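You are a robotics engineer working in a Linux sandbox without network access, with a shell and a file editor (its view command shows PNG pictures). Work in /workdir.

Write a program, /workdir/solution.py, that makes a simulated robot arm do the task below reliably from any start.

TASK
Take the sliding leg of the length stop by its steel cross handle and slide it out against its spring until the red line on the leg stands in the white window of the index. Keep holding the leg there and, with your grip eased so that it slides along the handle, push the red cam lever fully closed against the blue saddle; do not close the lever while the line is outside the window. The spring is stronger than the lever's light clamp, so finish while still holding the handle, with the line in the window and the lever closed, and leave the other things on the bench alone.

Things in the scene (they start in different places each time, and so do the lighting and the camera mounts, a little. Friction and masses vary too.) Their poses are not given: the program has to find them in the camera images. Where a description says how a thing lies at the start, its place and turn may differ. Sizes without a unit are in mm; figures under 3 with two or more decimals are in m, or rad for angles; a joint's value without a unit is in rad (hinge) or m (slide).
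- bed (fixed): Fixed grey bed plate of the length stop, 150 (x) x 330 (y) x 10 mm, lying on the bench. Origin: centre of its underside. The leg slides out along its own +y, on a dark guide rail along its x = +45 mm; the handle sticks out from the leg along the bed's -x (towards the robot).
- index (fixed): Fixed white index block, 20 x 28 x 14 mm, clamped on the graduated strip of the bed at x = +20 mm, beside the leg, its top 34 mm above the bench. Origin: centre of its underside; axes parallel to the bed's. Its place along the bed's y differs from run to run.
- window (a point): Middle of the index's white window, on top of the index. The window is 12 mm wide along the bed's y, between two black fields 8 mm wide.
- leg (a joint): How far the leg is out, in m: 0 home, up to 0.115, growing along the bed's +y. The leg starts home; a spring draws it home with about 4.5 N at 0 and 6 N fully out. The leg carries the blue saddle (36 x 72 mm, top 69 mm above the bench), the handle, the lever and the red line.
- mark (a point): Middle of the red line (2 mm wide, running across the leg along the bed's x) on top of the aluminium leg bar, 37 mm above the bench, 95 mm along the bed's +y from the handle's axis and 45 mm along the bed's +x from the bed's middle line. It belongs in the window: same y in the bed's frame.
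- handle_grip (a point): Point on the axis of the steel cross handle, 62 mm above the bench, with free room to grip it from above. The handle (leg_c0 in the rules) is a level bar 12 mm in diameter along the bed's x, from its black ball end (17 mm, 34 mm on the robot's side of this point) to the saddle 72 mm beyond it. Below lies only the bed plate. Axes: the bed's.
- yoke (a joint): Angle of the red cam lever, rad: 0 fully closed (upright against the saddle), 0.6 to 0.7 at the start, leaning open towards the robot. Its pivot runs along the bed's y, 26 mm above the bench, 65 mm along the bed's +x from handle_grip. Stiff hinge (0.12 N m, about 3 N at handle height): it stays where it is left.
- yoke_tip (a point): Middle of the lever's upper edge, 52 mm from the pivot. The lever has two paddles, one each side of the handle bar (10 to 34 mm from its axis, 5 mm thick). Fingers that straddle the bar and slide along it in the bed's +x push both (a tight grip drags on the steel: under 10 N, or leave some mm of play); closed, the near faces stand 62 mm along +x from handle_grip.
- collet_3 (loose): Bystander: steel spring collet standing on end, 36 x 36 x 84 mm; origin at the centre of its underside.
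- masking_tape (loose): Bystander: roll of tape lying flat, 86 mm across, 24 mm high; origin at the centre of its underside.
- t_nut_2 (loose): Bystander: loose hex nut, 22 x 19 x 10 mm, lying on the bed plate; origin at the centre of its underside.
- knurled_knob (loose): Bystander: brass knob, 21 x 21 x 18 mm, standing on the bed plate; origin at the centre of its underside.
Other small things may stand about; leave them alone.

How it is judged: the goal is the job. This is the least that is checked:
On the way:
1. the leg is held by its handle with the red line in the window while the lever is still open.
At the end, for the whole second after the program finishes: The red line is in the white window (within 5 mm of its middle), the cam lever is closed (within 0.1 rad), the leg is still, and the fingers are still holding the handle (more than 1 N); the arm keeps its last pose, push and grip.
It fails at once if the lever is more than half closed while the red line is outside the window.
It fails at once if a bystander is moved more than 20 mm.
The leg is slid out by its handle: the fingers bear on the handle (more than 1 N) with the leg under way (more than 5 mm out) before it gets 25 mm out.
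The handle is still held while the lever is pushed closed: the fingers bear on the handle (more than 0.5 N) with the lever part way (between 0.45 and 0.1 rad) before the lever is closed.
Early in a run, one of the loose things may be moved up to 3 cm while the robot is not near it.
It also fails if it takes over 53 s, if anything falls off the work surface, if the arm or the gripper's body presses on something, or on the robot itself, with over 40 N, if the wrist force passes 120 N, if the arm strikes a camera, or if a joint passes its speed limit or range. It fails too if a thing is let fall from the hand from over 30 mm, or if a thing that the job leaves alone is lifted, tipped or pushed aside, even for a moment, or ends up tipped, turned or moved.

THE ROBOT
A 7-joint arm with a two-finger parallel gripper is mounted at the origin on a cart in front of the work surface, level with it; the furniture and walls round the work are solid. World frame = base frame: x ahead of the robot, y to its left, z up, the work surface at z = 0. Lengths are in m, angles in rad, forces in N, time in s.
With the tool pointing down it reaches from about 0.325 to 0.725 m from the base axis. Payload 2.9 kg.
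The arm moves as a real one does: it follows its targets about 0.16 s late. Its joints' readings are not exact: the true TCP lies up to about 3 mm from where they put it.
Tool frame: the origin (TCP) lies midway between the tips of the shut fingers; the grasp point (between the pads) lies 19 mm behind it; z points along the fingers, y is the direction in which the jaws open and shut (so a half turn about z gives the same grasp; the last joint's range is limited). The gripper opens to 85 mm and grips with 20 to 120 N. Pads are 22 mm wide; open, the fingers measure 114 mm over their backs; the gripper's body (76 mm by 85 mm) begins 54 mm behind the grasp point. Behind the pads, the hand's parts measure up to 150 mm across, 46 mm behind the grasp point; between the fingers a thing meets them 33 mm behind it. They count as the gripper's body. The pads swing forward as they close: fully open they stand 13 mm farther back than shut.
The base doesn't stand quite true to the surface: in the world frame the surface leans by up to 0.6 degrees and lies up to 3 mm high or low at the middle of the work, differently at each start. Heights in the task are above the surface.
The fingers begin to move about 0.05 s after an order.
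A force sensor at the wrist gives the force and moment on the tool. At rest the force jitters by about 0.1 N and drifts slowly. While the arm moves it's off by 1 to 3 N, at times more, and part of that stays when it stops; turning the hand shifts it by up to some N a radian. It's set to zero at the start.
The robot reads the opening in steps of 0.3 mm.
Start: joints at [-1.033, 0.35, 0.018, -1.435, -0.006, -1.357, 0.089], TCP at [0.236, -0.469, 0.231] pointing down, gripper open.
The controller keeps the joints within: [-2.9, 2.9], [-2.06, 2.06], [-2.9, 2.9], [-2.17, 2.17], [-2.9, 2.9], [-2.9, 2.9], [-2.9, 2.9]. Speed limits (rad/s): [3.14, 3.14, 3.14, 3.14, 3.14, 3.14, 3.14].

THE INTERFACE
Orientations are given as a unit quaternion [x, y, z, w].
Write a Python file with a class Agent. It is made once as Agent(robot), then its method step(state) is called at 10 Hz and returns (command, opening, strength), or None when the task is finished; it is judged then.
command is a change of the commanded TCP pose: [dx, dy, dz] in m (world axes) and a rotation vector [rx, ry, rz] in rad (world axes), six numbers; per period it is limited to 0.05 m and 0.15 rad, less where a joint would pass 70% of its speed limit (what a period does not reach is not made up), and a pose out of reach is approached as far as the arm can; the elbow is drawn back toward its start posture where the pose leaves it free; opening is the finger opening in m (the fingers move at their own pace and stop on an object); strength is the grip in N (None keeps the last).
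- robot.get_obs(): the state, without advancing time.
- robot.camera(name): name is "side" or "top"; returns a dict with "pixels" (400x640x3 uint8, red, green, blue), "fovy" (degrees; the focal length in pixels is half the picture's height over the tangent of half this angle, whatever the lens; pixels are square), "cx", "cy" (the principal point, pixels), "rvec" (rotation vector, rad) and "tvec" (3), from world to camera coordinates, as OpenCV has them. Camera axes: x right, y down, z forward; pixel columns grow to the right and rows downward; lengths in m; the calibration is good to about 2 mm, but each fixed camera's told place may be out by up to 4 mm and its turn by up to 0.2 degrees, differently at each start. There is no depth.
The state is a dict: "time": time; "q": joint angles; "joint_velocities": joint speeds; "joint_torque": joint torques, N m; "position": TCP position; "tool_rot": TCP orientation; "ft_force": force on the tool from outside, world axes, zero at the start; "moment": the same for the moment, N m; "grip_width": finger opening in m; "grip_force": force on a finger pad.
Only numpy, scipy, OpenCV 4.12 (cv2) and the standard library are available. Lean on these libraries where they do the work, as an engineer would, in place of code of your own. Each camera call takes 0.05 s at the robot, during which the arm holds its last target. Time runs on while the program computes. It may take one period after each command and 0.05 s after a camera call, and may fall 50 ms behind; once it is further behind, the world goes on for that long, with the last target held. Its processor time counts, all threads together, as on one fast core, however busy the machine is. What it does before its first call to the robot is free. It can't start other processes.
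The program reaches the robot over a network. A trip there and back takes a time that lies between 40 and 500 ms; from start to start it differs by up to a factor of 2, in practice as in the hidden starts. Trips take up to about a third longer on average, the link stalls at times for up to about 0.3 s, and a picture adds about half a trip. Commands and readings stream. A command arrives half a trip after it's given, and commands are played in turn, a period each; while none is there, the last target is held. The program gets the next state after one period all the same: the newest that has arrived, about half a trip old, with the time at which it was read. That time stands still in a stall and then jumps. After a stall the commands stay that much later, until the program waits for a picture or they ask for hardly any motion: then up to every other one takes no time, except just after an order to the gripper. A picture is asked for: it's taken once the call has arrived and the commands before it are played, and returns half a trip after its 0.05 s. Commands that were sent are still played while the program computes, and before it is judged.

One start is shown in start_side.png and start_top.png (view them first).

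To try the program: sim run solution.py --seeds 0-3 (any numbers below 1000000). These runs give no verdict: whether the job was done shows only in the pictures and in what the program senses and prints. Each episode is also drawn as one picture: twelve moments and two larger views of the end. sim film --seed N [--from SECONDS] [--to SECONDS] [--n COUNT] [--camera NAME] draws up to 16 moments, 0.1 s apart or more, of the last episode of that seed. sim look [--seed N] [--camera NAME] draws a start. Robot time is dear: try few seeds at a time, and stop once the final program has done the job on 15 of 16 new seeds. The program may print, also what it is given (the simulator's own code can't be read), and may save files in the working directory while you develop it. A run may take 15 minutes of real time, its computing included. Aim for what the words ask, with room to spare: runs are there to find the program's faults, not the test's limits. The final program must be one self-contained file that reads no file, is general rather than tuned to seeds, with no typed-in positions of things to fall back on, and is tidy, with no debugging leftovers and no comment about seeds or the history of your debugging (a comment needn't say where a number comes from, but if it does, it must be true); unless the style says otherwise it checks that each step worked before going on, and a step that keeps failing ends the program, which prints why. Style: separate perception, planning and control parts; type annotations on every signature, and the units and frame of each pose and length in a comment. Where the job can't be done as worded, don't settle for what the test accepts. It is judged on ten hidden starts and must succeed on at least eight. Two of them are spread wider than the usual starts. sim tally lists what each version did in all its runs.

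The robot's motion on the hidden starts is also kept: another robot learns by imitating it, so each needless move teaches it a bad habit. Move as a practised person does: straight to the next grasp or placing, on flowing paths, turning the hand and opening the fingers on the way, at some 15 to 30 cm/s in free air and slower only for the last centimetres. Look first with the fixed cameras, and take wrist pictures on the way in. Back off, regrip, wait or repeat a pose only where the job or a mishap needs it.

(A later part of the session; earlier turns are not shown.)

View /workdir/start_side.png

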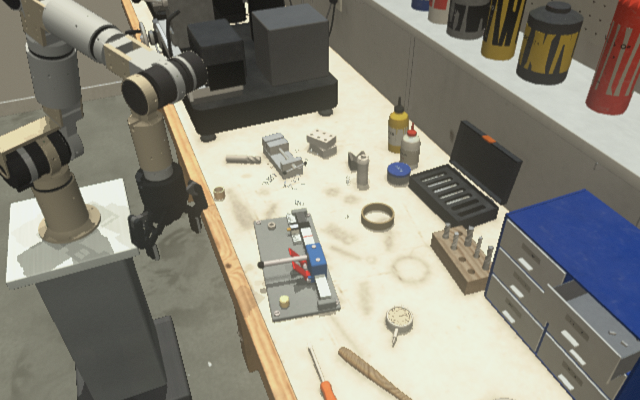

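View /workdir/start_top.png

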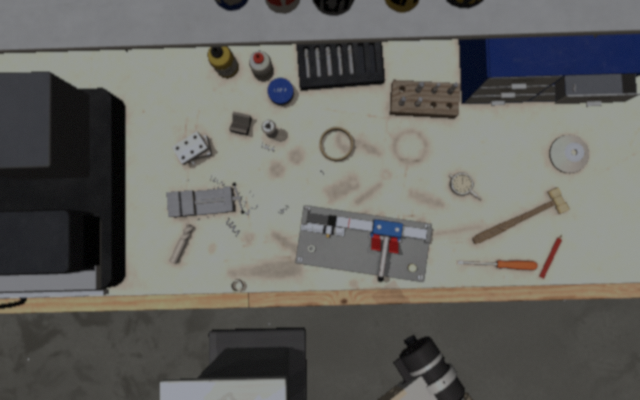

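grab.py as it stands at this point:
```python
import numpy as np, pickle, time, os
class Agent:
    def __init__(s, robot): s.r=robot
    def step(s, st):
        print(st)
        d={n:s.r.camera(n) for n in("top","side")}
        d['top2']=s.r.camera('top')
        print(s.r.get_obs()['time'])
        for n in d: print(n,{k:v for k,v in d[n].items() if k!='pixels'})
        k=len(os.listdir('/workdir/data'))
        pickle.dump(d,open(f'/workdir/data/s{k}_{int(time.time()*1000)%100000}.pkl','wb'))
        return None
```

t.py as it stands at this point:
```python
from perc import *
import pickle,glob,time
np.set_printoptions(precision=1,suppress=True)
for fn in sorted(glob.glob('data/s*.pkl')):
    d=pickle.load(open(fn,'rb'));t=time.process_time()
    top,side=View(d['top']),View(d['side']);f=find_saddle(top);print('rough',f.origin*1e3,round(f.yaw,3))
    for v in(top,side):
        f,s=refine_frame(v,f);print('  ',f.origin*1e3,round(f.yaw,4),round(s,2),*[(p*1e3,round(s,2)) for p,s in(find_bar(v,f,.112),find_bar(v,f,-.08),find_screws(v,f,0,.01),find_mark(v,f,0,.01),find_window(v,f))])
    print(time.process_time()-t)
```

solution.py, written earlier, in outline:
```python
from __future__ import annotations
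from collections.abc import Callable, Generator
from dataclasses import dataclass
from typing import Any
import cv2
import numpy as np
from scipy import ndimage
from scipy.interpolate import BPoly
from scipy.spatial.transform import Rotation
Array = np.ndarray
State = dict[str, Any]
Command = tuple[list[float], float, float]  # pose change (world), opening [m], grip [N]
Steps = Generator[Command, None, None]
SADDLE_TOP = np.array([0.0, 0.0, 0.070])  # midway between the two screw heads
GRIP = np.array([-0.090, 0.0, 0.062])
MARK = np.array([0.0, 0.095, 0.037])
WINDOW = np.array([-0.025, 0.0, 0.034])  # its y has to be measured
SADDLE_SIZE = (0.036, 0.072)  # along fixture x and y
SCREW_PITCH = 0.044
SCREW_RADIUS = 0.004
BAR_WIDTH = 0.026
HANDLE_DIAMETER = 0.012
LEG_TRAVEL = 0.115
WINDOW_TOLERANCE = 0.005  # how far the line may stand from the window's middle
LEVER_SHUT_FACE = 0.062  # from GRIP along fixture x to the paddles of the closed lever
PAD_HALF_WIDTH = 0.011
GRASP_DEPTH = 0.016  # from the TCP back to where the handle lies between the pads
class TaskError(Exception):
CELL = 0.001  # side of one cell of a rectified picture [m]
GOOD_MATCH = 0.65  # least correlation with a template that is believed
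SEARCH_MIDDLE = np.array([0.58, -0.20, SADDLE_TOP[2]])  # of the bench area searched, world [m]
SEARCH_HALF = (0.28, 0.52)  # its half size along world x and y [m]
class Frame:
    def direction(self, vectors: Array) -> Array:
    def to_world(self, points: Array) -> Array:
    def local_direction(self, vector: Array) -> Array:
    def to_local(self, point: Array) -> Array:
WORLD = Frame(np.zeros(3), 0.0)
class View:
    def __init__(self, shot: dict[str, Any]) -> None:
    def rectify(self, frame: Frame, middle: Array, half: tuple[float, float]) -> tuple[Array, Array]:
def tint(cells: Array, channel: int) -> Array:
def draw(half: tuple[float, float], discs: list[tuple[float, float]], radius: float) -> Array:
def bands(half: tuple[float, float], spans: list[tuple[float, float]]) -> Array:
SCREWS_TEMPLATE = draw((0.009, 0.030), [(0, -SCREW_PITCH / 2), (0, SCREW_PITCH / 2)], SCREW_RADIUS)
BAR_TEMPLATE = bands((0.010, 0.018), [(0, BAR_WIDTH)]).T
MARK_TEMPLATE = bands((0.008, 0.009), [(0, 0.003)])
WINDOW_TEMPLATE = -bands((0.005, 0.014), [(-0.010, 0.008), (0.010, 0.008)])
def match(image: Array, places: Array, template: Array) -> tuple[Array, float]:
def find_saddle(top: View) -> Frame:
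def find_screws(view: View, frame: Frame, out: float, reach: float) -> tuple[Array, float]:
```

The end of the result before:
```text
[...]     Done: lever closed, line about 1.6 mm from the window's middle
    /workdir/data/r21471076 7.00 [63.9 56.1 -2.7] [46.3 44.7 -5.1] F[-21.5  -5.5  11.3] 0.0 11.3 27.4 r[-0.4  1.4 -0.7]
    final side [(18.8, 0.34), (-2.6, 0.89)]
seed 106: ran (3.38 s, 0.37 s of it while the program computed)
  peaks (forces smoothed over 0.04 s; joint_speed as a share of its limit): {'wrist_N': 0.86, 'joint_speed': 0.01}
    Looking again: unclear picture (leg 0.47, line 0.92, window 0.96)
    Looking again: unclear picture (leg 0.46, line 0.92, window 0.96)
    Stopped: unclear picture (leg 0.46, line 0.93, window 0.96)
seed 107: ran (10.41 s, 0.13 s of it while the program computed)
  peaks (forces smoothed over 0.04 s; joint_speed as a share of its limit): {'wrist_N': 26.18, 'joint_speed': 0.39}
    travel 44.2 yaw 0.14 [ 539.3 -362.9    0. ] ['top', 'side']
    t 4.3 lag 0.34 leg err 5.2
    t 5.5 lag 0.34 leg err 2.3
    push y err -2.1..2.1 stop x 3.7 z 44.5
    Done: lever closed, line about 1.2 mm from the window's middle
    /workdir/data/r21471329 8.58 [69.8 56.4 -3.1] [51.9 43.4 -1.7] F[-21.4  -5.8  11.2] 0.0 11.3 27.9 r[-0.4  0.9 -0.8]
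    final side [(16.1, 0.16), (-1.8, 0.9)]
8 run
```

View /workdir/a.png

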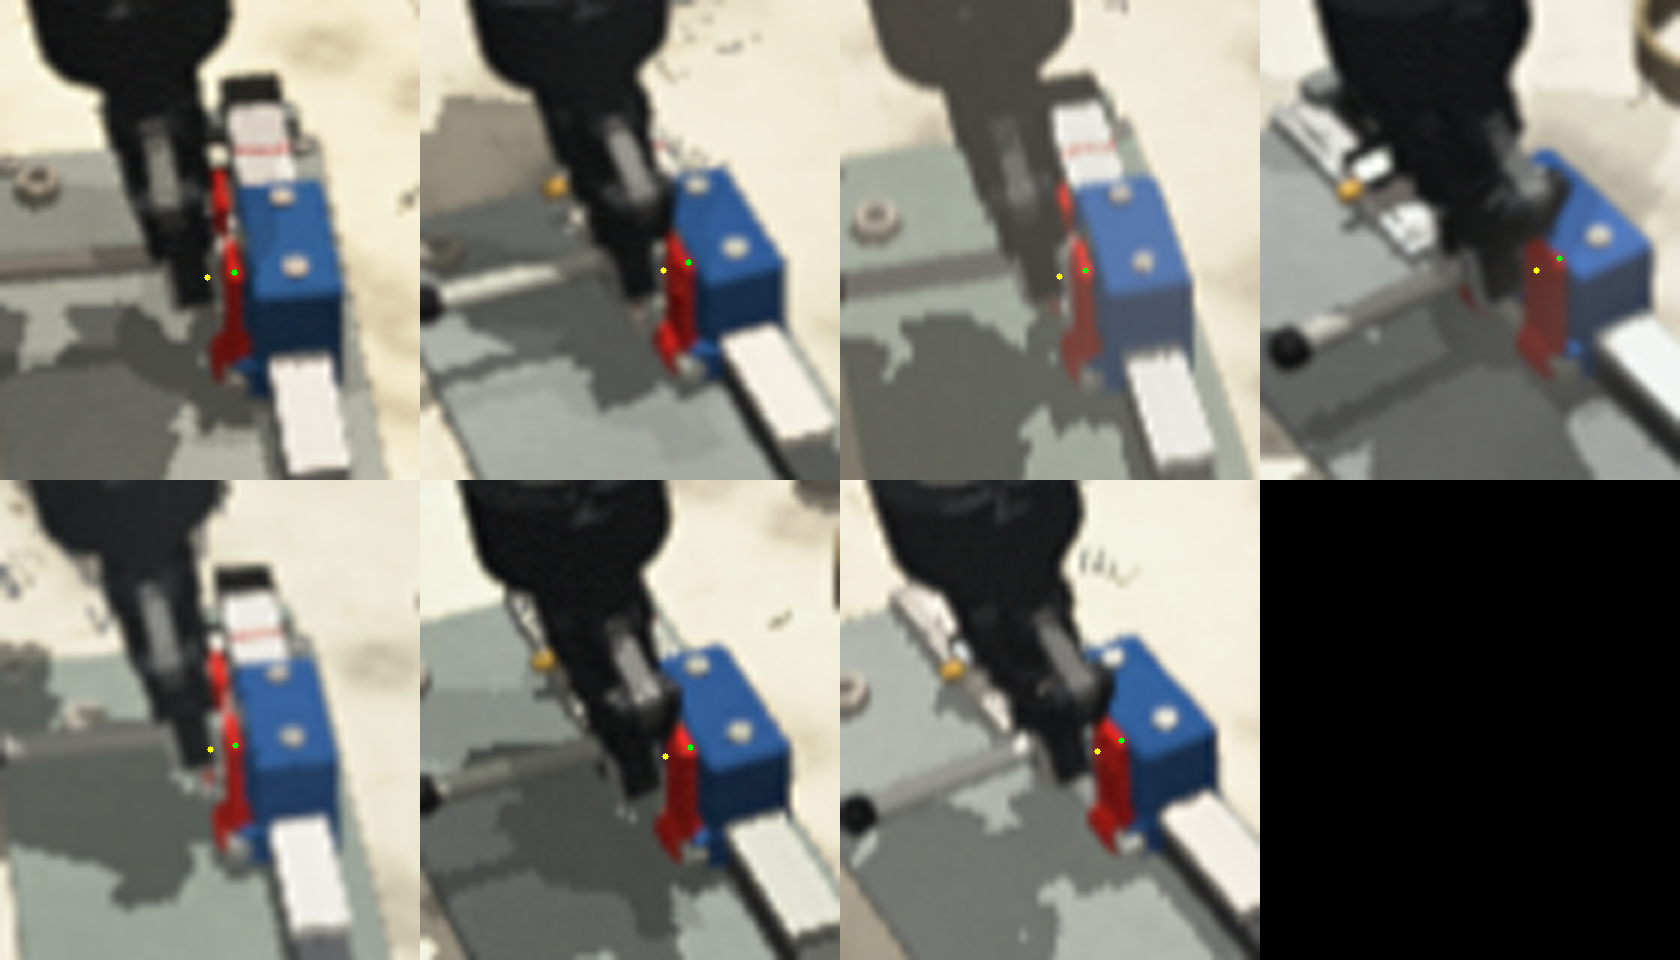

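```bash
cd /workdir; for f in r21469230 r21471329 r21469220; do tail -n +19 data/$f.log | head -42; echo; done; tail -22 data/r21469202.log
```

```bash
cd /workdir; cat > grab.py <<'E'
import pickle, time
class Agent:
    def __init__(s, robot): s.r=robot
    def step(s, st):
        d={n:s.r.camera(n) for n in("top","side")}
        n=f'/workdir/data/s9_{int(time.time()*1000)%10**9}.pkl';print(n)
        pickle.dump(d,open(n,'wb'))
E
sim run grab.py --seeds 106 | grep pkl; sim run grab.py --seeds 200-219 | grep -c pkl
cat > t.py <<'E'
from solution import *
import pickle,glob
np.set_printoptions(precision=1,suppress=True)
ims=[]
for fn in sorted(glob.glob('data/s*.pkl')):
    d=pickle.load(open(fn,'rb'))
    top,side=View(d['top']),View(d['side']);f0=find_saddle(top);f,s=refine_frame(top,f0)
    L=[find_screws(top,f,0,.01),find_bar(top,f,.112),find_bar(top,f,.07),find_bar(top,f,-.08),find_mark(top,f,0,.01),find_window(top,f),find_screws(side,f,0,.02)]
    print(fn[5:],f.origin[:2]*1e3,'%.3f %.3f'%(f.yaw,f0.yaw-f.yaw),*['(%.1f %.1f|%.2f)'%(*p[:2]*1e3,s) for p,s in L])
    ims.append(top.rectify(f,np.array([-.045,.055,.037]),(.1,.18))[0][::-1,::-1].astype('u1'))
ims=ims[3:]
cv2.imwrite('a.png',np.vstack([np.hstack(ims[i:i+4]) for i in range(0,24,4)])[...,::-1])
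E
python3 t.py
```

View /workdir/a.png

```text
2.16 [ 3.4  2.2 -0.2] [ 7.3  8.6 46.4] F[ 0.2  0.2 -0.5] 48.0 48.1 0.0 r[-0.2 -0.4  0.9]
2.16 [ 3.4  2.2 -3. ] [ 7.3  8.6 46.4] F[ 0.2  0.2 -0.5] 48.0 48.1 0.0 r[-0.2 -0.4  0.9]
2.36 [ 3.4  2.2 -3. ] [ 7.5  8.5 18.7] F[-0.4  0.6 -0.2] 48.0 48.1 0.0 r[-0.2 -0.3  0.9]
2.45 [ 3.4  2.2 -3. ] [ 6.3  6.  11.4] F[-0.3  0.3  0.3] 0.0 48.1 0.0 r[-0.3 -0.2  0.7]
2.56 [ 3.4  2.2 -3. ] [4.3 3.2 3.9] F[-0.3  0.8 -0.2] 0.0 48.1 0.0 r[-0.3 -0.   0.4]
2.65 [ 3.4  2.2 -3. ] [3.  1.1 0.3] F[-0.2  0.3 -0.2] 0.0 48.1 0.0 r[-0.3  0.   0.2]
2.75 [ 3.4  2.2 -3. ] [ 1.6 -1.2 -1.4] F[-0.2 -0.   0.2] 0.0 35.9 0.0 r[-0.2  0.  -0.2]
2.86 [ 3.4  2.2 -3. ] [ 1.3  1.  -2.4] F[-7.2  6.1  4.8] 0.0 19.9 3.4 r[-0.1  0.1 -0. ]
2.96 [ 3.4  6.2 -3. ] [ 3.2  5.1 -2.9] F[-3.4 -1.9  4.5] 0.0 11.3 25.3 r[-0.2  0.2  0.1]
3.06 [ 3.4 14.2 -3. ] [ 3.2  5.2 -2.9] F[-0.1 -1.5  4.1] 0.0 11.3 25.1 r[-0.   0.1 -0. ]
3.16 [ 3.4 26.2 -3. ] [ 3.2  5.1 -2.9] F[0.4 1.3 6.5] 0.0 11.3 25.4 r[-0.1  0.1  0. ]
3.26 [ 3.4 40.2 -3. ] [ 3.3  5.1 -2.9] F[0.  0.2 5.2] 0.0 11.3 25.2 r[-0.1  0.  -0. ]
3.36 [ 3.4 54.2 -3. ] [ 3.3  5.1 -2.9] F[0.3 0.6 7.2] 0.0 11.3 25.2 r[-0.2 -0.1 -0.3]
3.46 [ 3.4 68.2 -3. ] [ 3.2  4.9 -2.9] F[ 6.5 -3.7  3.9] 0.0 11.3 24.7 r[-0.9 -0.2 -0.3]
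3.55 [ 3.4 80.8 -3. ] [ 3.2 12.6 -2.9] F[ 5.5 -6.1  6.2] 0.0 11.3 25.0 r[-1.1 -0.2 -0.4]
3.66 [ 3.4 89.3 -3. ] [ 3.2 26.7 -3. ] F[ 3.8 -6.3  7.4] 0.0 11.3 25.1 r[-1.  -0.2 -0.4]
3.76 [ 3.4 94.9 -3. ] [ 3.2 40.1 -3. ] F[ 3.  -5.7  6.9] 0.0 11.3 25.1 r[-1.1 -0.1 -0.4]
3.86 [ 3.4 98.2 -3. ] [ 3.2 53.5 -3. ] F[ 2.  -5.4  7.4] 15.0 11.3 25.2 r[-1.  -0.1 -0.4]
3.96 [ 3.4 99.6 -3. ] [ 3.2 65.1 -3. ] F[ 1.7 -5.3  7.7] 15.0 11.3 25.2 r[-1.  -0.1 -0.4]
4.06 [ 3.4 99.8 -3. ] [ 3.2 73.7 -3. ] F[ 1.8 -5.5  7.5] 15.0 11.3 25.2 r[-1.  -0.1 -0.4]
4.15 [ 3.4 99.8 -3. ] [ 3.1 79.4 -3.5] F[ 2.1 -5.7  6. ] 15.0 15.1 3.1 r[-1.  -0.1 -0.3]
4.26 [ 3.4 98.6 -3. ] [ 3.1 83.4 -3.5] F[ 1.8 -5.9  5.8] 15.0 15.1 3.1 r[-1.  -0.1 -0.4]
4.59 [ 3.4 97.7 -3. ] [ 3.  86.2 -3.5] F[ 2.8 -6.2  4.3] 15.0 15.1 3.1 r[-1.  -0.1 -0.3]
4.69 [ 3.4 97.  -3. ] [ 3.  86.2 -3.5] F[ 3.7 -5.7  3.8] 15.0 15.1 2.9 r[-1.  -0.1 -0.2]
4.79 [ 3.4 96.4 -3. ] [ 2.9 86.1 -3.4] F[ 5.1 -5.1  3.4] 15.0 15.1 2.7 r[-1.  -0.1  0. ]
4.89 [ 3.4 95.9 -3. ] [ 2.6 85.7 -3.5] F[ 5.8 -5.3  1.4] 15.0 15.1 2.7 r[-1.  -0.1  0.1]
4.99 [ 3.4 95.3 -3. ] [ 2.2 85.3 -3.6] F[ 5.1 -5.   0.9] 15.0 15.1 2.6 r[-1.  -0.1  0.1]
5.09 [ 3.4 95.  -3. ] [ 1.8 84.8 -3.6] F[ 5.4 -5.2  0.3] 15.0 15.1 2.6 r[-1.  -0.1  0.1]
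5.19 [ 6.8 94.4 -3. ] [ 1.4 84.3 -3.6] F[ 5.5 -5.2  0.2] 15.0 15.1 2.6 r[-1.  -0.1  0.1]
5.42 [10.7 94.  -3. ] [ 1.  83.6 -3.5] F[ 4.6 -5.3 -2.1] 15.0 15.1 2.6 r[-1.  -0.1  0.1]
5.53 [14.7 93.8 -3. ] [ 1.1 83.2 -3.5] F[ 0.7 -5.1 -1.4] 15.0 15.1 2.6 r[-0.9 -0.  -0.4]
5.62 [18.7 93.8 -3. ] [ 1.2 82.3 -3.6] F[-4.2 -5.1  3.5] 15.0 15.1 2.6 r[-0.8  0.4 -0.7]
5.72 [22.7 94.  -3. ] [ 2.9 81.3 -4.2] F[-5.4 -5.3  1.7] 15.0 15.1 2.6 r[-0.8  0.5 -0.8]
5.83 [26.7 94.1 -3. ] [ 6.2 81.2 -4.7] F[-5.2 -5.1  1.1] 15.0 15.1 2.6 r[-0.8  0.6 -0.8]
5.92 [30.7 94.2 -3. ] [ 9.4 81.2 -4.9] F[-5.2 -4.8  0.4] 15.0 15.1 2.7 r[-0.7  0.6 -0.8]
6.03 [34.7 94.2 -3. ] [13.5 81.2 -5. ] F[-5.9 -5.4  1. ] 15.0 15.1 2.8 r[-0.7  0.7 -0.9]
6.12 [38.7 94.3 -3. ] [17.3 81.2 -5.1] F[-6.1 -5.9  1. ] 15.0 15.1 2.9 r[-0.7  0.7 -0.9]
6.22 [42.7 94.3 -3. ] [21.2 81.2 -5.2] F[-6.1 -5.2  0.6] 15.0 15.1 2.9 r[-0.6  0.7 -1. ]
6.32 [46.7 94.4 -3. ] [23.  81.  -5.4] F[-14.4  -4.6   7.9] 15.0 15.1 6.4 r[-0.6  0.9 -0.8]
6.42 [50.7 94.8 -3. ] [26.6 80.1 -5.5] F[-12.9  -5.2   5.6] 15.0 15.1 5.7 r[-0.7  1.  -0.8]
6.53 [53.3 95.2 -3. ] [31.2 79.9 -5.3] F[-10.9  -5.1   4.6] 15.0 15.1 4.9 r[-0.7  0.9 -0.8]
6.62 [54.9 95.5 -3. ] [35.2 79.6 -5.2] F[-10.   -5.3   3.8] 15.0 15.1 4.5 r[-0.7  0.8 -0.8]

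2.20 [ 3.8  1.  -0.4] [ 6.3 -0.8 52.9] F[1.  0.8 0.2] 48.0 48.1 0.0 r[-0.6 -0.3  0.7]
2.31 [ 3.8  1.  -3.1] [ 7.3 -0.6 34.8] F[0.3 1.1 0.2] 48.0 48.1 0.0 r[-0.7 -0.4  1. ]
2.41 [ 3.8  1.  -3.1] [ 7.5 -0.6 21.3] F[0.3 0.2 0.1] 48.0 48.1 0.0 r[-0.6 -0.4  0.9]
2.51 [ 3.8  1.  -3.1] [ 6.8 -0.4 10.6] F[ 0.2  0.4 -0.6] 0.0 48.1 0.0 r[-0.4 -0.4  0.6]
2.61 [ 3.8  1.  -3.1] [ 5.7 -0.8  4.6] F[-0.   0.5 -0.5] 0.0 48.1 0.0 r[-0.3 -0.4  0.4]
2.71 [ 3.8  1.  -3.1] [ 4.6 -1.7  1.9] F[0.5 0.7 0.2] 0.0 39.8 0.0 r[-0.2 -0.4  0.2]
2.81 [ 3.8  1.  -3.1] [ 3.  -2.4  0.5] F[ 0.6  0.8 -0.4] 0.0 24.7 0.0 r[-0.1 -0.3 -0. ]
2.91 [ 3.8  5.  -3.1] [ 2.5  0.5 -0.2] F[-11.2   9.7  16.2] 0.0 11.3 24.5 r[ 0.3 -0.2 -0.4]
3.00 [ 3.8 13.  -3.1] [ 2.4  0.4 -0.2] F[-2.9  6.  10.2] 0.0 11.3 23.5 r[ 0.1 -0.  -0.4]
3.08 [ 3.8 24.9 -3.1] [ 2.4  0.5 -0.2] F[-2.2  4.5 10.3] 0.0 11.3 23.6 r[ 0.1 -0.1 -0.4]
3.08 [ 3.8 32.6 -3.1] [ 2.4  0.5 -0.2] F[-2.2  4.5 10.3] 0.0 11.3 23.6 r[ 0.1 -0.1 -0.4]
3.31 [ 3.8 40.8 -3.1] [ 2.4  0.5 -0.2] F[ 1.1 -2.1 11.5] 0.0 11.3 23.6 r[-0.5 -0.4 -0.4]
3.41 [ 3.8 49.1 -3.1] [ 2.4  0.6 -0.2] F[ 3.9 -5.5  9.8] 0.0 11.3 23.4 r[-0.9 -0.4 -0.4]
3.51 [ 3.8 55.6 -3.1] [ 2.4  6.5 -0.2] F[ 3.1 -5.2 10. ] 0.0 11.3 23.5 r[-0.9 -0.4 -0.4]
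3.61 [ 3.8 60.2 -3.1] [ 2.4 14.3 -0.2] F[ 3.2 -5.3  9.9] 0.0 11.3 23.4 r[-0.9 -0.4 -0.4]
3.71 [ 3.8 63.1 -3.1] [ 2.4 22.3 -0.2] F[ 2.5 -5.1  9.9] 15.0 11.3 23.4 r[-0.9 -0.4 -0.4]
3.81 [ 3.8 64.6 -3.1] [ 2.4 30.4 -0.2] F[ 2.5 -5.1 10. ] 15.0 11.3 23.4 r[-0.9 -0.4 -0.4]
3.91 [ 3.8 65.  -3.1] [ 2.4 37.8 -0.2] F[ 2.  -5.3  9.6] 15.0 11.3 23.4 r[-0.9 -0.4 -0.4]
4.01 [ 3.8 63.1 -3.1] [ 2.2 44.2 -0.7] F[ 2.2 -3.8  5. ] 15.0 13.7 2.4 r[-0.8 -0.3 -0.4]
4.41 [ 3.8 61.8 -3.1] [ 2.  53.1 -1.1] F[ 2.5 -5.6  5.6] 15.0 15.1 2.9 r[-0.8 -0.3 -0.4]
4.51 [ 3.8 60.8 -3.1] [ 2.  53.3 -1.2] F[ 3.5 -5.5  5.2] 15.0 15.1 2.9 r[-0.8 -0.3 -0.3]
4.62 [ 3.8 59.8 -3.1] [ 2.  53.4 -1.2] F[ 4.4 -5.6  4.6] 15.0 15.1 2.9 r[-0.8 -0.4 -0.1]
4.71 [ 3.8 58.7 -3.1] [ 2.  53.4 -1.1] F[ 3.4 -4.7  3.2] 15.0 15.1 2.4 r[-0.8 -0.4 -0.1]
4.81 [ 3.8 57.7 -3.1] [ 2.  53.2 -1. ] F[ 3.4 -4.5 -2.1] 15.0 15.1 2.4 r[-0.8 -0.4 -0.2]
4.92 [ 3.8 56.8 -3.1] [ 2.  52.6 -1. ] F[ 3.1 -4.5 -1.7] 15.0 15.1 2.4 r[-0.7 -0.4 -0.3]
5.01 [ 3.8 56.2 -3.1] [ 2.1 51.6 -1. ] F[ 3.2 -4.4 -1.8] 15.0 15.1 2.4 r[-0.7 -0.4 -0.3]
5.11 [ 3.8 55.9 -3.1] [ 2.1 50.6 -1. ] F[ 3.3 -4.1 -1.8] 15.0 15.1 2.4 r[-0.7 -0.4 -0.3]
5.22 [ 3.8 55.6 -3.1] [ 2.1 49.7 -0.9] F[ 3.4 -4.1 -1.7] 15.0 15.1 2.4 r[-0.7 -0.4 -0.3]
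5.32 [ 7.3 55.  -3.1] [ 2.  49.1 -1. ] F[ 3.1 -4.3 -1.8] 15.0 15.1 2.4 r[-0.7 -0.4 -0.3]
5.58 [11.  54.6 -3.1] [ 2.1 48.2 -0.9] F[ 3.  -4.3 -1.8] 15.0 15.1 2.4 r[-0.7 -0.4 -0.3]
5.68 [15.  54.4 -3.1] [ 2.1 47.7 -0.9] F[ 2.5 -4.3 -1.1] 15.0 15.1 2.3 r[-0.7 -0.3 -0.4]
5.78 [19.  54.5 -3.1] [ 2.2 46.8 -1. ] F[-2.  -5.   1.3] 15.0 15.1 2.4 r[-0.6 -0.1 -0.8]
5.88 [23.  54.3 -3.1] [ 2.8 47.1 -1.2] F[-5.6 -4.3  1.3] 15.0 15.1 2.4 r[-0.3  0.1 -0.9]
5.97 [27.  54.1 -3.1] [ 5.7 47.1 -1.6] F[-4.6 -4.5  0.5] 15.0 15.1 2.6 r[-0.2  0.2 -1. ]
6.08 [31.  53.9 -3.1] [ 9.8 47.1 -1.8] F[-5.2 -5.   0.4] 15.0 15.1 2.7 r[-0.2  0.2 -1. ]
6.18 [35.  53.8 -3.1] [13.8 47.1 -1.9] F[-5.4 -5.2  0.1] 15.0 15.1 2.7 r[-0.2  0.1 -1. ]
6.28 [39.  53.6 -3.1] [17.4 47.1 -2. ] F[-5.7 -5.1  0.2] 15.0 15.1 2.7 r[-0.1  0.1 -1.1]
6.38 [43.  53.5 -3.1] [21.5 47.1 -2. ] F[-5.2 -4.6  0.2] 15.0 15.1 2.5 r[-0.1  0.1 -1.1]
6.48 [47.  53.3 -3.1] [25.1 47.1 -2.1] F[-8.9 -4.   3.1] 15.0 15.1 4.3 r[-0.1  0.2 -0.7]
6.58 [51.  53.7 -3.1] [26.3 45.2 -2. ] F[-11.7  -4.7   5. ] 15.0 15.1 5.4 r[-0.2  0.4 -0.8]
6.68 [53.5 54.  -3.1] [30.6 44.8 -1.9] F[-10.   -4.1   3.8] 15.0 15.1 4.8 r[-0.2  0.3 -0.8]
6.78 [54.8 54.2 -3.1] [35.1 44.9 -1.9] F[-9.3 -4.5  3.7] 15.0 15.1 4.5 r[-0.2  0.3 -0.8]

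2.26 [ 4.1 -0.6  7.1] [-14.3  -0.8 108.5] F[ 0.8 -0.2 -0.5] 48.0 48.1 0.0 r[-0.1  0.  -3.8]
2.35 [ 4.1 -0.6 -0.3] [-5.8 -4.4 90.9] F[ 0.1 -0.5 -0.1] 48.0 48.1 0.0 r[-0.6 -0.4 -1.7]
2.46 [ 4.1 -0.6 -2.8] [-2.4 -6.6 68. ] F[-0.3 -0.2 -0.4] 48.0 48.1 0.0 r[-0.8 -0.5 -0.6]
2.55 [ 4.1 -0.6 -2.8] [-0.7 -7.4 50.6] F[ 0.4  0.  -0.9] 48.0 48.1 0.0 r[-0.8 -0.5 -0.2]
2.66 [ 4.1 -0.6 -2.8] [ 0.6 -7.6 33. ] F[-0.4  0.2 -0.4] 0.0 48.1 0.0 r[-0.9 -0.5  0. ]
2.75 [ 4.1 -0.6 -2.8] [ 0.9 -6.8 20.1] F[ 0.2  0.5 -0.2] 0.0 48.1 0.0 r[-0.8 -0.3  0.1]
2.86 [ 4.1 -0.6 -2.8] [ 1.5 -5.1  9.2] F[ 0.4  0.1 -0.6] 0.0 48.1 0.0 r[-0.6 -0.3  0.1]
2.96 [ 4.1 -0.6 -2.8] [ 1.1 -4.7  4. ] F[-0.1  0.2 -0.4] 0.0 48.1 0.0 r[-0.5 -0.3 -0. ]
3.05 [ 4.1 -0.6 -2.8] [ 1.  -4.5  2.1] F[-0.   0.5 -0.4] 0.0 39.8 0.0 r[-0.5 -0.4 -0.1]
3.14 [ 4.1 -0.6 -2.8] [ 0.8 -4.3  1.1] F[ 0.1  0.3 -0.3] 0.0 26.1 0.0 r[-0.4 -0.4 -0.1]
3.26 [ 4.1  3.4 -2.8] [ 0.6 -7.4  1.4] F[ 2.7 -4.3  2. ] 0.0 11.0 23.6 r[-0.8 -0.6 -0.2]
3.36 [ 4.1 11.4 -2.8] [ 0.6 -7.3  1.4] F[ 3.6 -4.7  5.6] 0.0 11.0 24.0 r[-0.7 -0.8 -0.3]
3.46 [ 4.1 23.4 -2.8] [ 0.7 -7.1  1.4] F[ 2.9 -4.9  5.5] 0.0 11.0 24.0 r[-0.7 -0.8 -0.3]
3.56 [ 4.1 31.4 -2.8] [ 0.6 -7.1  1.4] F[ 2.7 -4.4  5.6] 0.0 11.0 24.0 r[-0.7 -0.8 -0.3]
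3.66 [ 4.1 36.6 -2.8] [ 0.6 -6.7  1.4] F[ 2.8 -4.8  6.9] 0.0 11.0 24.1 r[-0.7 -0.8 -0.3]
3.74 [ 4.1 40.8 -2.8] [ 0.6 -7.   1.3] F[ 3.5 -5.2 13.1] 0.0 11.0 24.8 r[-0.9 -0.8 -0.4]
3.86 [ 4.1 43.8 -2.8] [ 0.6 -0.9  1.3] F[ 3.2 -5.8 13.9] 15.0 11.0 24.9 r[-1.1 -0.7 -0.2]
3.96 [ 4.1 45.6 -2.8] [0.5 8.2 1.3] F[ 2.3 -5.8 13.7] 15.0 11.0 24.8 r[-1.1 -0.7 -0.2]
4.06 [ 4.1 47.1 -2.8] [ 0.5 16.1  1.3] F[ 2.1 -4.9 12.7] 15.0 11.0 24.8 r[-1.1 -0.7 -0.2]
4.16 [ 4.1 48.4 -2.8] [ 0.5 22.2  1.3] F[ 2.8 -5.7 13.8] 15.0 11.0 24.9 r[-1.1 -0.7 -0.2]
4.26 [ 4.1 48.9 -2.8] [-0.8 28.3 -1. ] F[ 2.4 -5.2  4.1] 15.0 14.8 2.8 r[-0.9 -0.5 -0.2]
4.34 [ 4.1 49.2 -2.8] [-1.4 31.4 -1.9] F[ 2.4 -5.5  4.8] 15.0 15.1 2.8 r[-0.8 -0.4 -0.3]
4.45 [ 4.1 49.4 -2.8] [-1.4 34.  -1.9] F[ 2.7 -5.4  5. ] 15.0 15.1 2.9 r[-0.8 -0.4 -0.3]
4.56 [ 4.1 49.6 -2.8] [-1.4 35.9 -1.9] F[ 2.8 -5.5  4.9] 15.0 15.1 2.9 r[-0.8 -0.4 -0.3]
4.66 [ 4.1 49.8 -2.8] [-1.4 37.2 -1.9] F[ 2.6 -5.5  4.7] 15.0 15.1 2.9 r[-0.8 -0.4 -0.3]
4.76 [ 8.1 49.2 -2.8] [-1.4 38.  -1.9] F[ 2.7 -5.4  5. ] 15.0 15.1 2.9 r[-0.8 -0.4 -0.3]
5.21 [12.  48.7 -2.8] [-1.4 39.2 -1.9] F[ 2.9 -5.7  5.1] 15.0 15.1 2.9 r[-0.8 -0.4 -0.3]
5.32 [15.5 48.4 -2.8] [-1.4 39.4 -1.9] F[ 2.7 -5.7  5.2] 15.0 15.1 2.9 r[-0.8 -0.4 -0.3]
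5.42 [19.4 48.2 -2.8] [-1.3 39.2 -1.7] F[ 0.4 -5.4 -1.3] 15.0 15.1 2.6 r[-0.9 -0.2 -0.4]
5.53 [23.4 48.1 -2.8] [-1.2 39.1 -1.8] F[-4.6 -4.5 -0. ] 15.0 15.1 2.3 r[-0.7 -0.  -0.9]
5.61 [27.4 48.2 -2.8] [ 0.4 38.1 -1.7] F[-4.8 -4.8 -0.3] 15.0 15.1 2.4 r[-0.7  0.  -1. ]
5.61 [31.4 48.3 -2.8] [ 0.4 38.1 -1.7] F[-4.8 -4.8 -0.3] 15.0 15.1 2.4 r[-0.7  0.  -1. ]
5.61 [35.4 48.4 -2.8] [ 0.4 38.1 -1.7] F[-4.8 -4.8 -0.3] 15.0 15.1 2.4 r[-0.7  0.  -1. ]
5.92 [39.4 48.2 -2.8] [ 9.3 37.7 -1.7] F[-4.8 -4.4  0.2] 15.0 15.1 2.4 r[-0.7 -0.1 -1. ]
6.03 [43.4 48.1 -2.8] [10.9 37.6 -1.7] F[-4.9 -5.   0.1] 15.0 15.1 2.4 r[-0.6 -0.1 -1.1]
6.12 [47.4 48.  -2.8] [14.  37.5 -1.6] F[-5.2 -4.8  0.2] 15.0 15.1 2.5 r[-0.6 -0.1 -1.1]
6.22 [51.4 47.9 -2.8] [17.7 37.6 -1.7] F[-5.1 -4.9  0.4] 15.0 15.1 2.5 r[-0.6 -0.1 -1.1]
6.33 [54.6 47.8 -2.8] [20.6 37.9 -1.7] F[-6.2 -6.1  0.9] 15.0 15.1 3.6 r[-0.6  0.1 -0.8]
6.42 [57.7 48.1 -2.8] [21.1 36.7 -1.8] F[-12.3  -4.6   4.1] 15.0 15.1 5.7 r[-0.6  0.4 -0.9]
6.51 [60.6 48.7 -2.8] [22.6 35.2 -1.6] F[-12.4  -5.2   4.7] 15.0 15.1 5.8 r[-0.6  0.4 -1. ]
6.62 [62.2 49.2 -2.8] [27.8 35.  -1.4] F[-10.8  -5.5   3.3] 15.0 15.1 5.1 r[-0.7  0.3 -1.1]
6.72 [63.2 49.5 -2.8] [32.5 35.  -1.4] F[-9.8 -5.7  3.1] 15.0 15.1 4.7 r[-0.7  0.3 -1. ]

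5.88 [47.4 86.1 -3.1] [17.9 68.4 -2.6] F[-16.1  -4.9   9.1] 15.0 15.1 7.3 r[-0.8  0.6 -1.2]
5.97 [51.4 86.5 -3.1] [21.3 67.4 -2.7] F[-13.2  -5.8   5.5] 15.0 15.1 6.1 r[-0.8  0.6 -1.2]
6.07 [55.2 86.8 -3.1] [25.7 67.4 -2.7] F[-11.5  -5.4   3.7] 15.0 15.1 5.4 r[-0.8  0.5 -1.2]
6.17 [57.6 86.9 -3.1] [30.2 67.5 -2.6] F[-10.8  -6.2   3.5] 15.0 15.1 5.0 r[-0.8  0.5 -1.2]
6.28 [59.1 87.  -3.1] [34.9 67.9 -2.6] F[-10.2  -5.8   2.8] 15.0 15.1 4.7 r[-0.8  0.4 -1.2]
6.37 [60.1 87.  -3.1] [38.5 68.2 -2.6] F[-9.4 -6.   2.6] 15.0 15.1 4.5 r[-0.8  0.4 -1.2]
6.47 [61.1 87.  -3.1] [41.8 68.5 -2.7] F[-9.  -6.1  2.2] 15.0 15.1 4.3 r[-0.8  0.4 -1.2]
6.48 [62.1 87.  -3.1] [42.  68.5 -2.6] F[-9.  -5.9  2.4] 15.0 15.1 4.3 r[-0.8  0.4 -1.2]
6.48 [63.1 87.  -3.1] [42.  68.5 -2.6] F[-9.  -5.9  2.4] 15.0 15.1 4.3 r[-0.8  0.4 -1.2]
6.77 [64.1 87.1 -3.1] [44.6 68.5 -2.7] F[-11.3  -5.2   4.4] 15.0 15.1 5.3 r[-0.8  0.5 -1.2]
6.88 [65.1 87.2 -3.1] [45.  68.5 -2.7] F[-11.4  -5.2   4.5] 15.0 15.1 5.3 r[-0.8  0.5 -1.2]
6.97 [66.1 87.3 -3.1] [45.6 68.4 -2.7] F[-11.3  -5.1   4.8] 15.0 15.1 5.4 r[-0.8  0.5 -1.2]
7.08 [67.1 87.4 -3.1] [46.7 68.2 -2.6] F[-11.   -4.9   4.8] 15.0 15.1 5.4 r[-0.9  0.5 -1.2]
7.17 [68.1 87.5 -3.1] [47.8 68.2 -2.4] F[-10.9  -4.9   5.1] 15.0 15.1 5.4 r[-0.9  0.5 -1.1]
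7.27 [69.1 87.6 -3.1] [48.2 68.  -2.4] F[-12.9  -4.9   7. ] 15.0 15.1 6.6 r[-0.9  0.5 -1.2]
7.37 [70.1 87.9 -3.1] [48.3 67.5 -2.4] F[-15.1  -4.9   8.7] 15.0 15.1 7.6 r[-0.9  0.6 -1.2]
7.47 [71.1 88.2 -3.1] [48.3 67.1 -2.5] F[-17.1  -4.9  10.4] 15.0 15.1 8.7 r[-0.9  0.7 -1.2]
7.57 [71.1 88.2 -3.1] [48.4 66.5 -2.5] F[-19.5  -5.1  12.1] 0.0 15.1 9.8 r[-0.9  0.8 -1.3]
7.67 [71.1 88.2 -3.1] [48.5 66.1 -2.5] F[-21.6  -5.   13.8] 0.0 15.1 11.0 r[-0.9  0.9 -1.3]
7.78 [71.1 88.2 -3.1] [48.5 65.6 -2.5] F[-23.7  -5.3  15. ] 0.0 15.1 12.0 r[-0.9  1.  -1.4]
7.87 [71.1 88.2 -3.1] [48.6 65.3 -2.6] F[-25.5  -5.   16.8] 0.0 15.1 12.9 r[-0.9  1.1 -1.4]
7.97 [71.1 88.2 -3.1] [48.7 64.6 -2.6] F[-26.   -6.3  14. ] 0.0 11.3 28.2 r[-1.   1.2 -1.4]
```

```text
    /workdir/data/s9_214763309.pkl
20
s0_98693.pkl [ 565.7 -320.6] -0.298 -0.008 (0.0 0.0|0.90) (0.4 112.0|0.81) (-0.5 70.0|0.95) (0.4 -80.0|0.96) (0.0 95.1|0.92) (-25.0 190.0|0.95) (-4.6 1.3|0.87)
s1_98781.pkl [ 592.3 -353.7] 0.047 -0.017 (0.0 -0.0|0.90) (0.2 112.0|0.81) (-0.6 70.0|0.93) (0.2 -80.0|0.93) (0.0 94.8|0.92) (-25.0 160.5|0.98) (-0.2 -3.4|0.88)
s2_98859.pkl [ 527.4 -412. ] 0.266 -0.016 (-0.0 0.0|0.91) (0.6 112.0|0.74) (-0.5 70.0|0.95) (0.5 -80.0|0.95) (0.0 95.0|0.94) (-25.0 160.8|0.96) (2.7 -8.2|0.92)
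s3_98950.pkl [ 630.9 -366.6] -0.251 -0.017 (-0.0 0.0|0.89) (0.5 112.0|0.86) (0.0 70.0|0.93) (0.5 -80.0|0.93) (0.0 95.0|0.93) (-25.0 178.8|0.93) (-2.8 3.8|0.89)
s4_3112.pkl [ 597.3 -358.7] -0.258 -0.015 (-0.0 0.0|0.91) (1.0 112.0|0.85) (0.5 70.0|0.89) (1.0 -80.0|0.89) (0.0 95.0|0.93) (-25.0 157.5|0.98) (3.8 1.5|0.90)
s5_3303.pkl [ 574.3 -437. ] -0.134 -0.024 (0.0 0.0|0.91) (0.5 112.0|0.82) (0.0 70.0|0.94) (0.5 -80.0|0.93) (0.0 95.1|0.92) (-25.0 158.2|0.97) (-0.2 0.3|0.92)
s9_214763309.pkl [ 554.  -416.1] -0.029 -0.026 (0.0 -0.0|0.89) (0.2 112.0|0.47) (-1.1 70.0|0.91) (0.2 -80.0|0.94) (0.0 95.0|0.92) (-25.0 143.2|0.96) (0.7 -1.5|0.92)
s9_214768653.pkl [ 589.  -366.9] -0.166 0.005 (-0.0 0.0|0.89) (0.1 112.0|0.83) (-1.3 70.0|0.93) (0.0 -80.0|0.95) (0.0 95.0|0.93) (-25.0 186.8|0.96) (4.5 -0.9|0.88)
s9_214768854.pkl [ 574.7 -414.5] 0.110 -0.029 (0.0 0.0|0.90) (0.5 112.0|0.83) (0.1 70.0|0.95) (0.5 -80.0|0.95) (0.0 95.0|0.93) (-25.0 162.0|0.95) (0.2 6.7|0.92)
s9_214768998.pkl [ 634.  -380.8] 0.053 -0.045 (0.0 0.0|0.91) (1.5 112.0|0.85) (1.6 70.0|0.92) (1.5 -80.0|0.87) (0.0 95.3|0.93) (-25.0 166.0|0.97) (3.7 0.7|0.91)
s9_214769923.pkl [ 559.3 -340.8] -0.200 -0.006 (-0.0 0.0|0.90) (0.9 112.0|0.82) (-0.0 70.0|0.94) (0.9 -80.0|0.93) (0.0 95.0|0.93) (-25.0 168.0|0.96) (1.0 10.2|0.88)
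s9_214773577.pkl [ 611.3 -374.6] -0.165 -0.008 (0.0 0.0|0.90) (1.1 112.0|0.84) (-0.3 70.0|0.92) (1.2 -80.0|0.81) (0.0 95.2|0.92) (-25.0 147.4|0.97) (-4.5 4.6|0.88)
s9_214774552.pkl [ 582.  -379.5] -0.192 -0.012 (0.0 -0.0|0.90) (-0.1 112.0|0.82) (-0.9 70.0|0.96) (-0.1 -80.0|0.95) (0.0 95.0|0.93) (-25.0 143.0|0.97) (-1.2 2.2|0.88)
s9_214775978.pkl [ 581.5 -355.6] -0.110 0.019 (0.0 0.0|0.92) (0.9 112.0|0.85) (0.4 70.0|0.95) (0.9 -80.0|0.96) (0.0 95.0|0.93) (-25.0 141.3|0.95) (2.5 2.6|0.91)
s9_214776165.pkl [ 594.8 -428.2] 0.049 -0.024 (-0.0 0.0|0.90) (0.4 112.0|0.92) (0.1 70.0|0.95) (0.4 -80.0|0.94) (0.0 95.2|0.91) (-25.0 164.8|0.96) (0.5 6.2|0.91)
s9_214779140.pkl [ 513.1 -336.4] 0.020 0.004 (-0.0 -0.0|0.90) (-0.5 112.0|0.76) (-1.1 70.0|0.95) (-0.4 -80.0|0.95) (0.0 94.6|0.91) (-25.0 181.8|0.97) (6.8 2.0|0.89)
s9_214779908.pkl [ 641.5 -337.9] -0.296 -0.019 (0.0 0.0|0.90) (0.7 112.0|0.92) (0.5 70.0|0.92) (0.7 -80.0|0.93) (0.0 95.0|0.93) (-25.0 179.0|0.97) (5.3 13.3|0.88)
s9_214781992.pkl [ 491.7 -424.4] 0.066 -0.019 (-0.0 0.0|0.91) (0.1 112.0|0.76) (-0.8 70.0|0.93) (0.1 -80.0|0.94) (0.0 95.0|0.94) (-25.0 168.7|0.98) (2.5 15.4|0.92)
s9_214782033.pkl [ 481.7 -286.7] 0.079 -0.002 (0.0 -0.0|0.90) (0.5 112.0|0.83) (0.5 70.0|0.74) (0.5 -80.0|0.94) (0.0 95.0|0.94) (-25.0 194.8|0.95) (0.5 2.8|0.88)
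s9_214784708.pkl [ 543.3 -336.7] 0.163 -0.019 (-0.0 -0.1|0.93) (-0.1 112.0|0.74) (-0.8 70.0|0.94) (-0.2 -80.0|0.93) (0.0 95.1|0.92) (-25.0 143.9|0.95) (-1.6 -2.1|0.90)
s9_214786501.pkl [ 609.1 -394.3] -0.062 -0.046 (0.0 0.0|0.92) (1.6 112.0|0.90) (1.4 70.0|0.92) (1.6 -80.0|0.92) (0.0 95.4|0.91) (-25.0 185.5|0.98) (-4.1 -2.0|0.92)
s9_214787466.pkl [ 585.8 -395.7] 0.207 -0.043 (0.0 0.0|0.92) (0.4 112.0|0.91) (-0.0 70.0|0.94) (0.4 -80.0|0.94) (0.0 95.0|0.93) (-25.0 140.0|0.95) (6.5 6.5|0.90)
s9_214787677.pkl [ 517.6 -375.1] 0.234 -0.026 (-0.0 -0.0|0.93) (-0.3 112.0|0.72) (-1.2 70.0|0.93) (-0.3 -80.0|0.93) (0.0 95.0|0.93) (-25.0 185.0|0.97) (5.8 9.5|0.92)
s9_214790099.pkl [ 495.2 -309.5] 0.055 -0.020 (-0.0 -0.0|0.89) (0.6 112.0|0.81) (-0.2 70.0|0.97) (0.6 -80.0|0.96) (0.0 95.5|0.89) (-25.0 193.5|0.97) (-1.6 -8.0|0.88)
s9_214791790.pkl [ 562.5 -407.3] 0.089 -0.014 (0.0 0.0|0.90) (0.3 112.0|0.77) (-0.7 70.0|0.95) (0.3 -80.0|0.95) (0.0 94.9|0.92) (-25.0 189.1|0.97) (-6.4 -5.0|0.90)
s9_214792997.pkl [ 610.4 -368.4] 0.081 -0.016 (0.0 0.0|0.91) (0.2 112.0|0.95) (0.2 70.0|0.95) (0.3 -80.0|0.96) (0.0 95.0|0.93) (-25.0 150.7|0.96) (2.8 4.8|0.91)
s9_214793113.pkl [ 605.  -384.8] 0.292 -0.120 (0.0 -0.1|0.90) (0.9 112.0|0.85) (0.5 70.0|0.93) (0.9 -80.0|0.93) (0.0 95.0|0.93) (-25.0 183.5|0.98) (-1.5 -6.5|0.91)
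```

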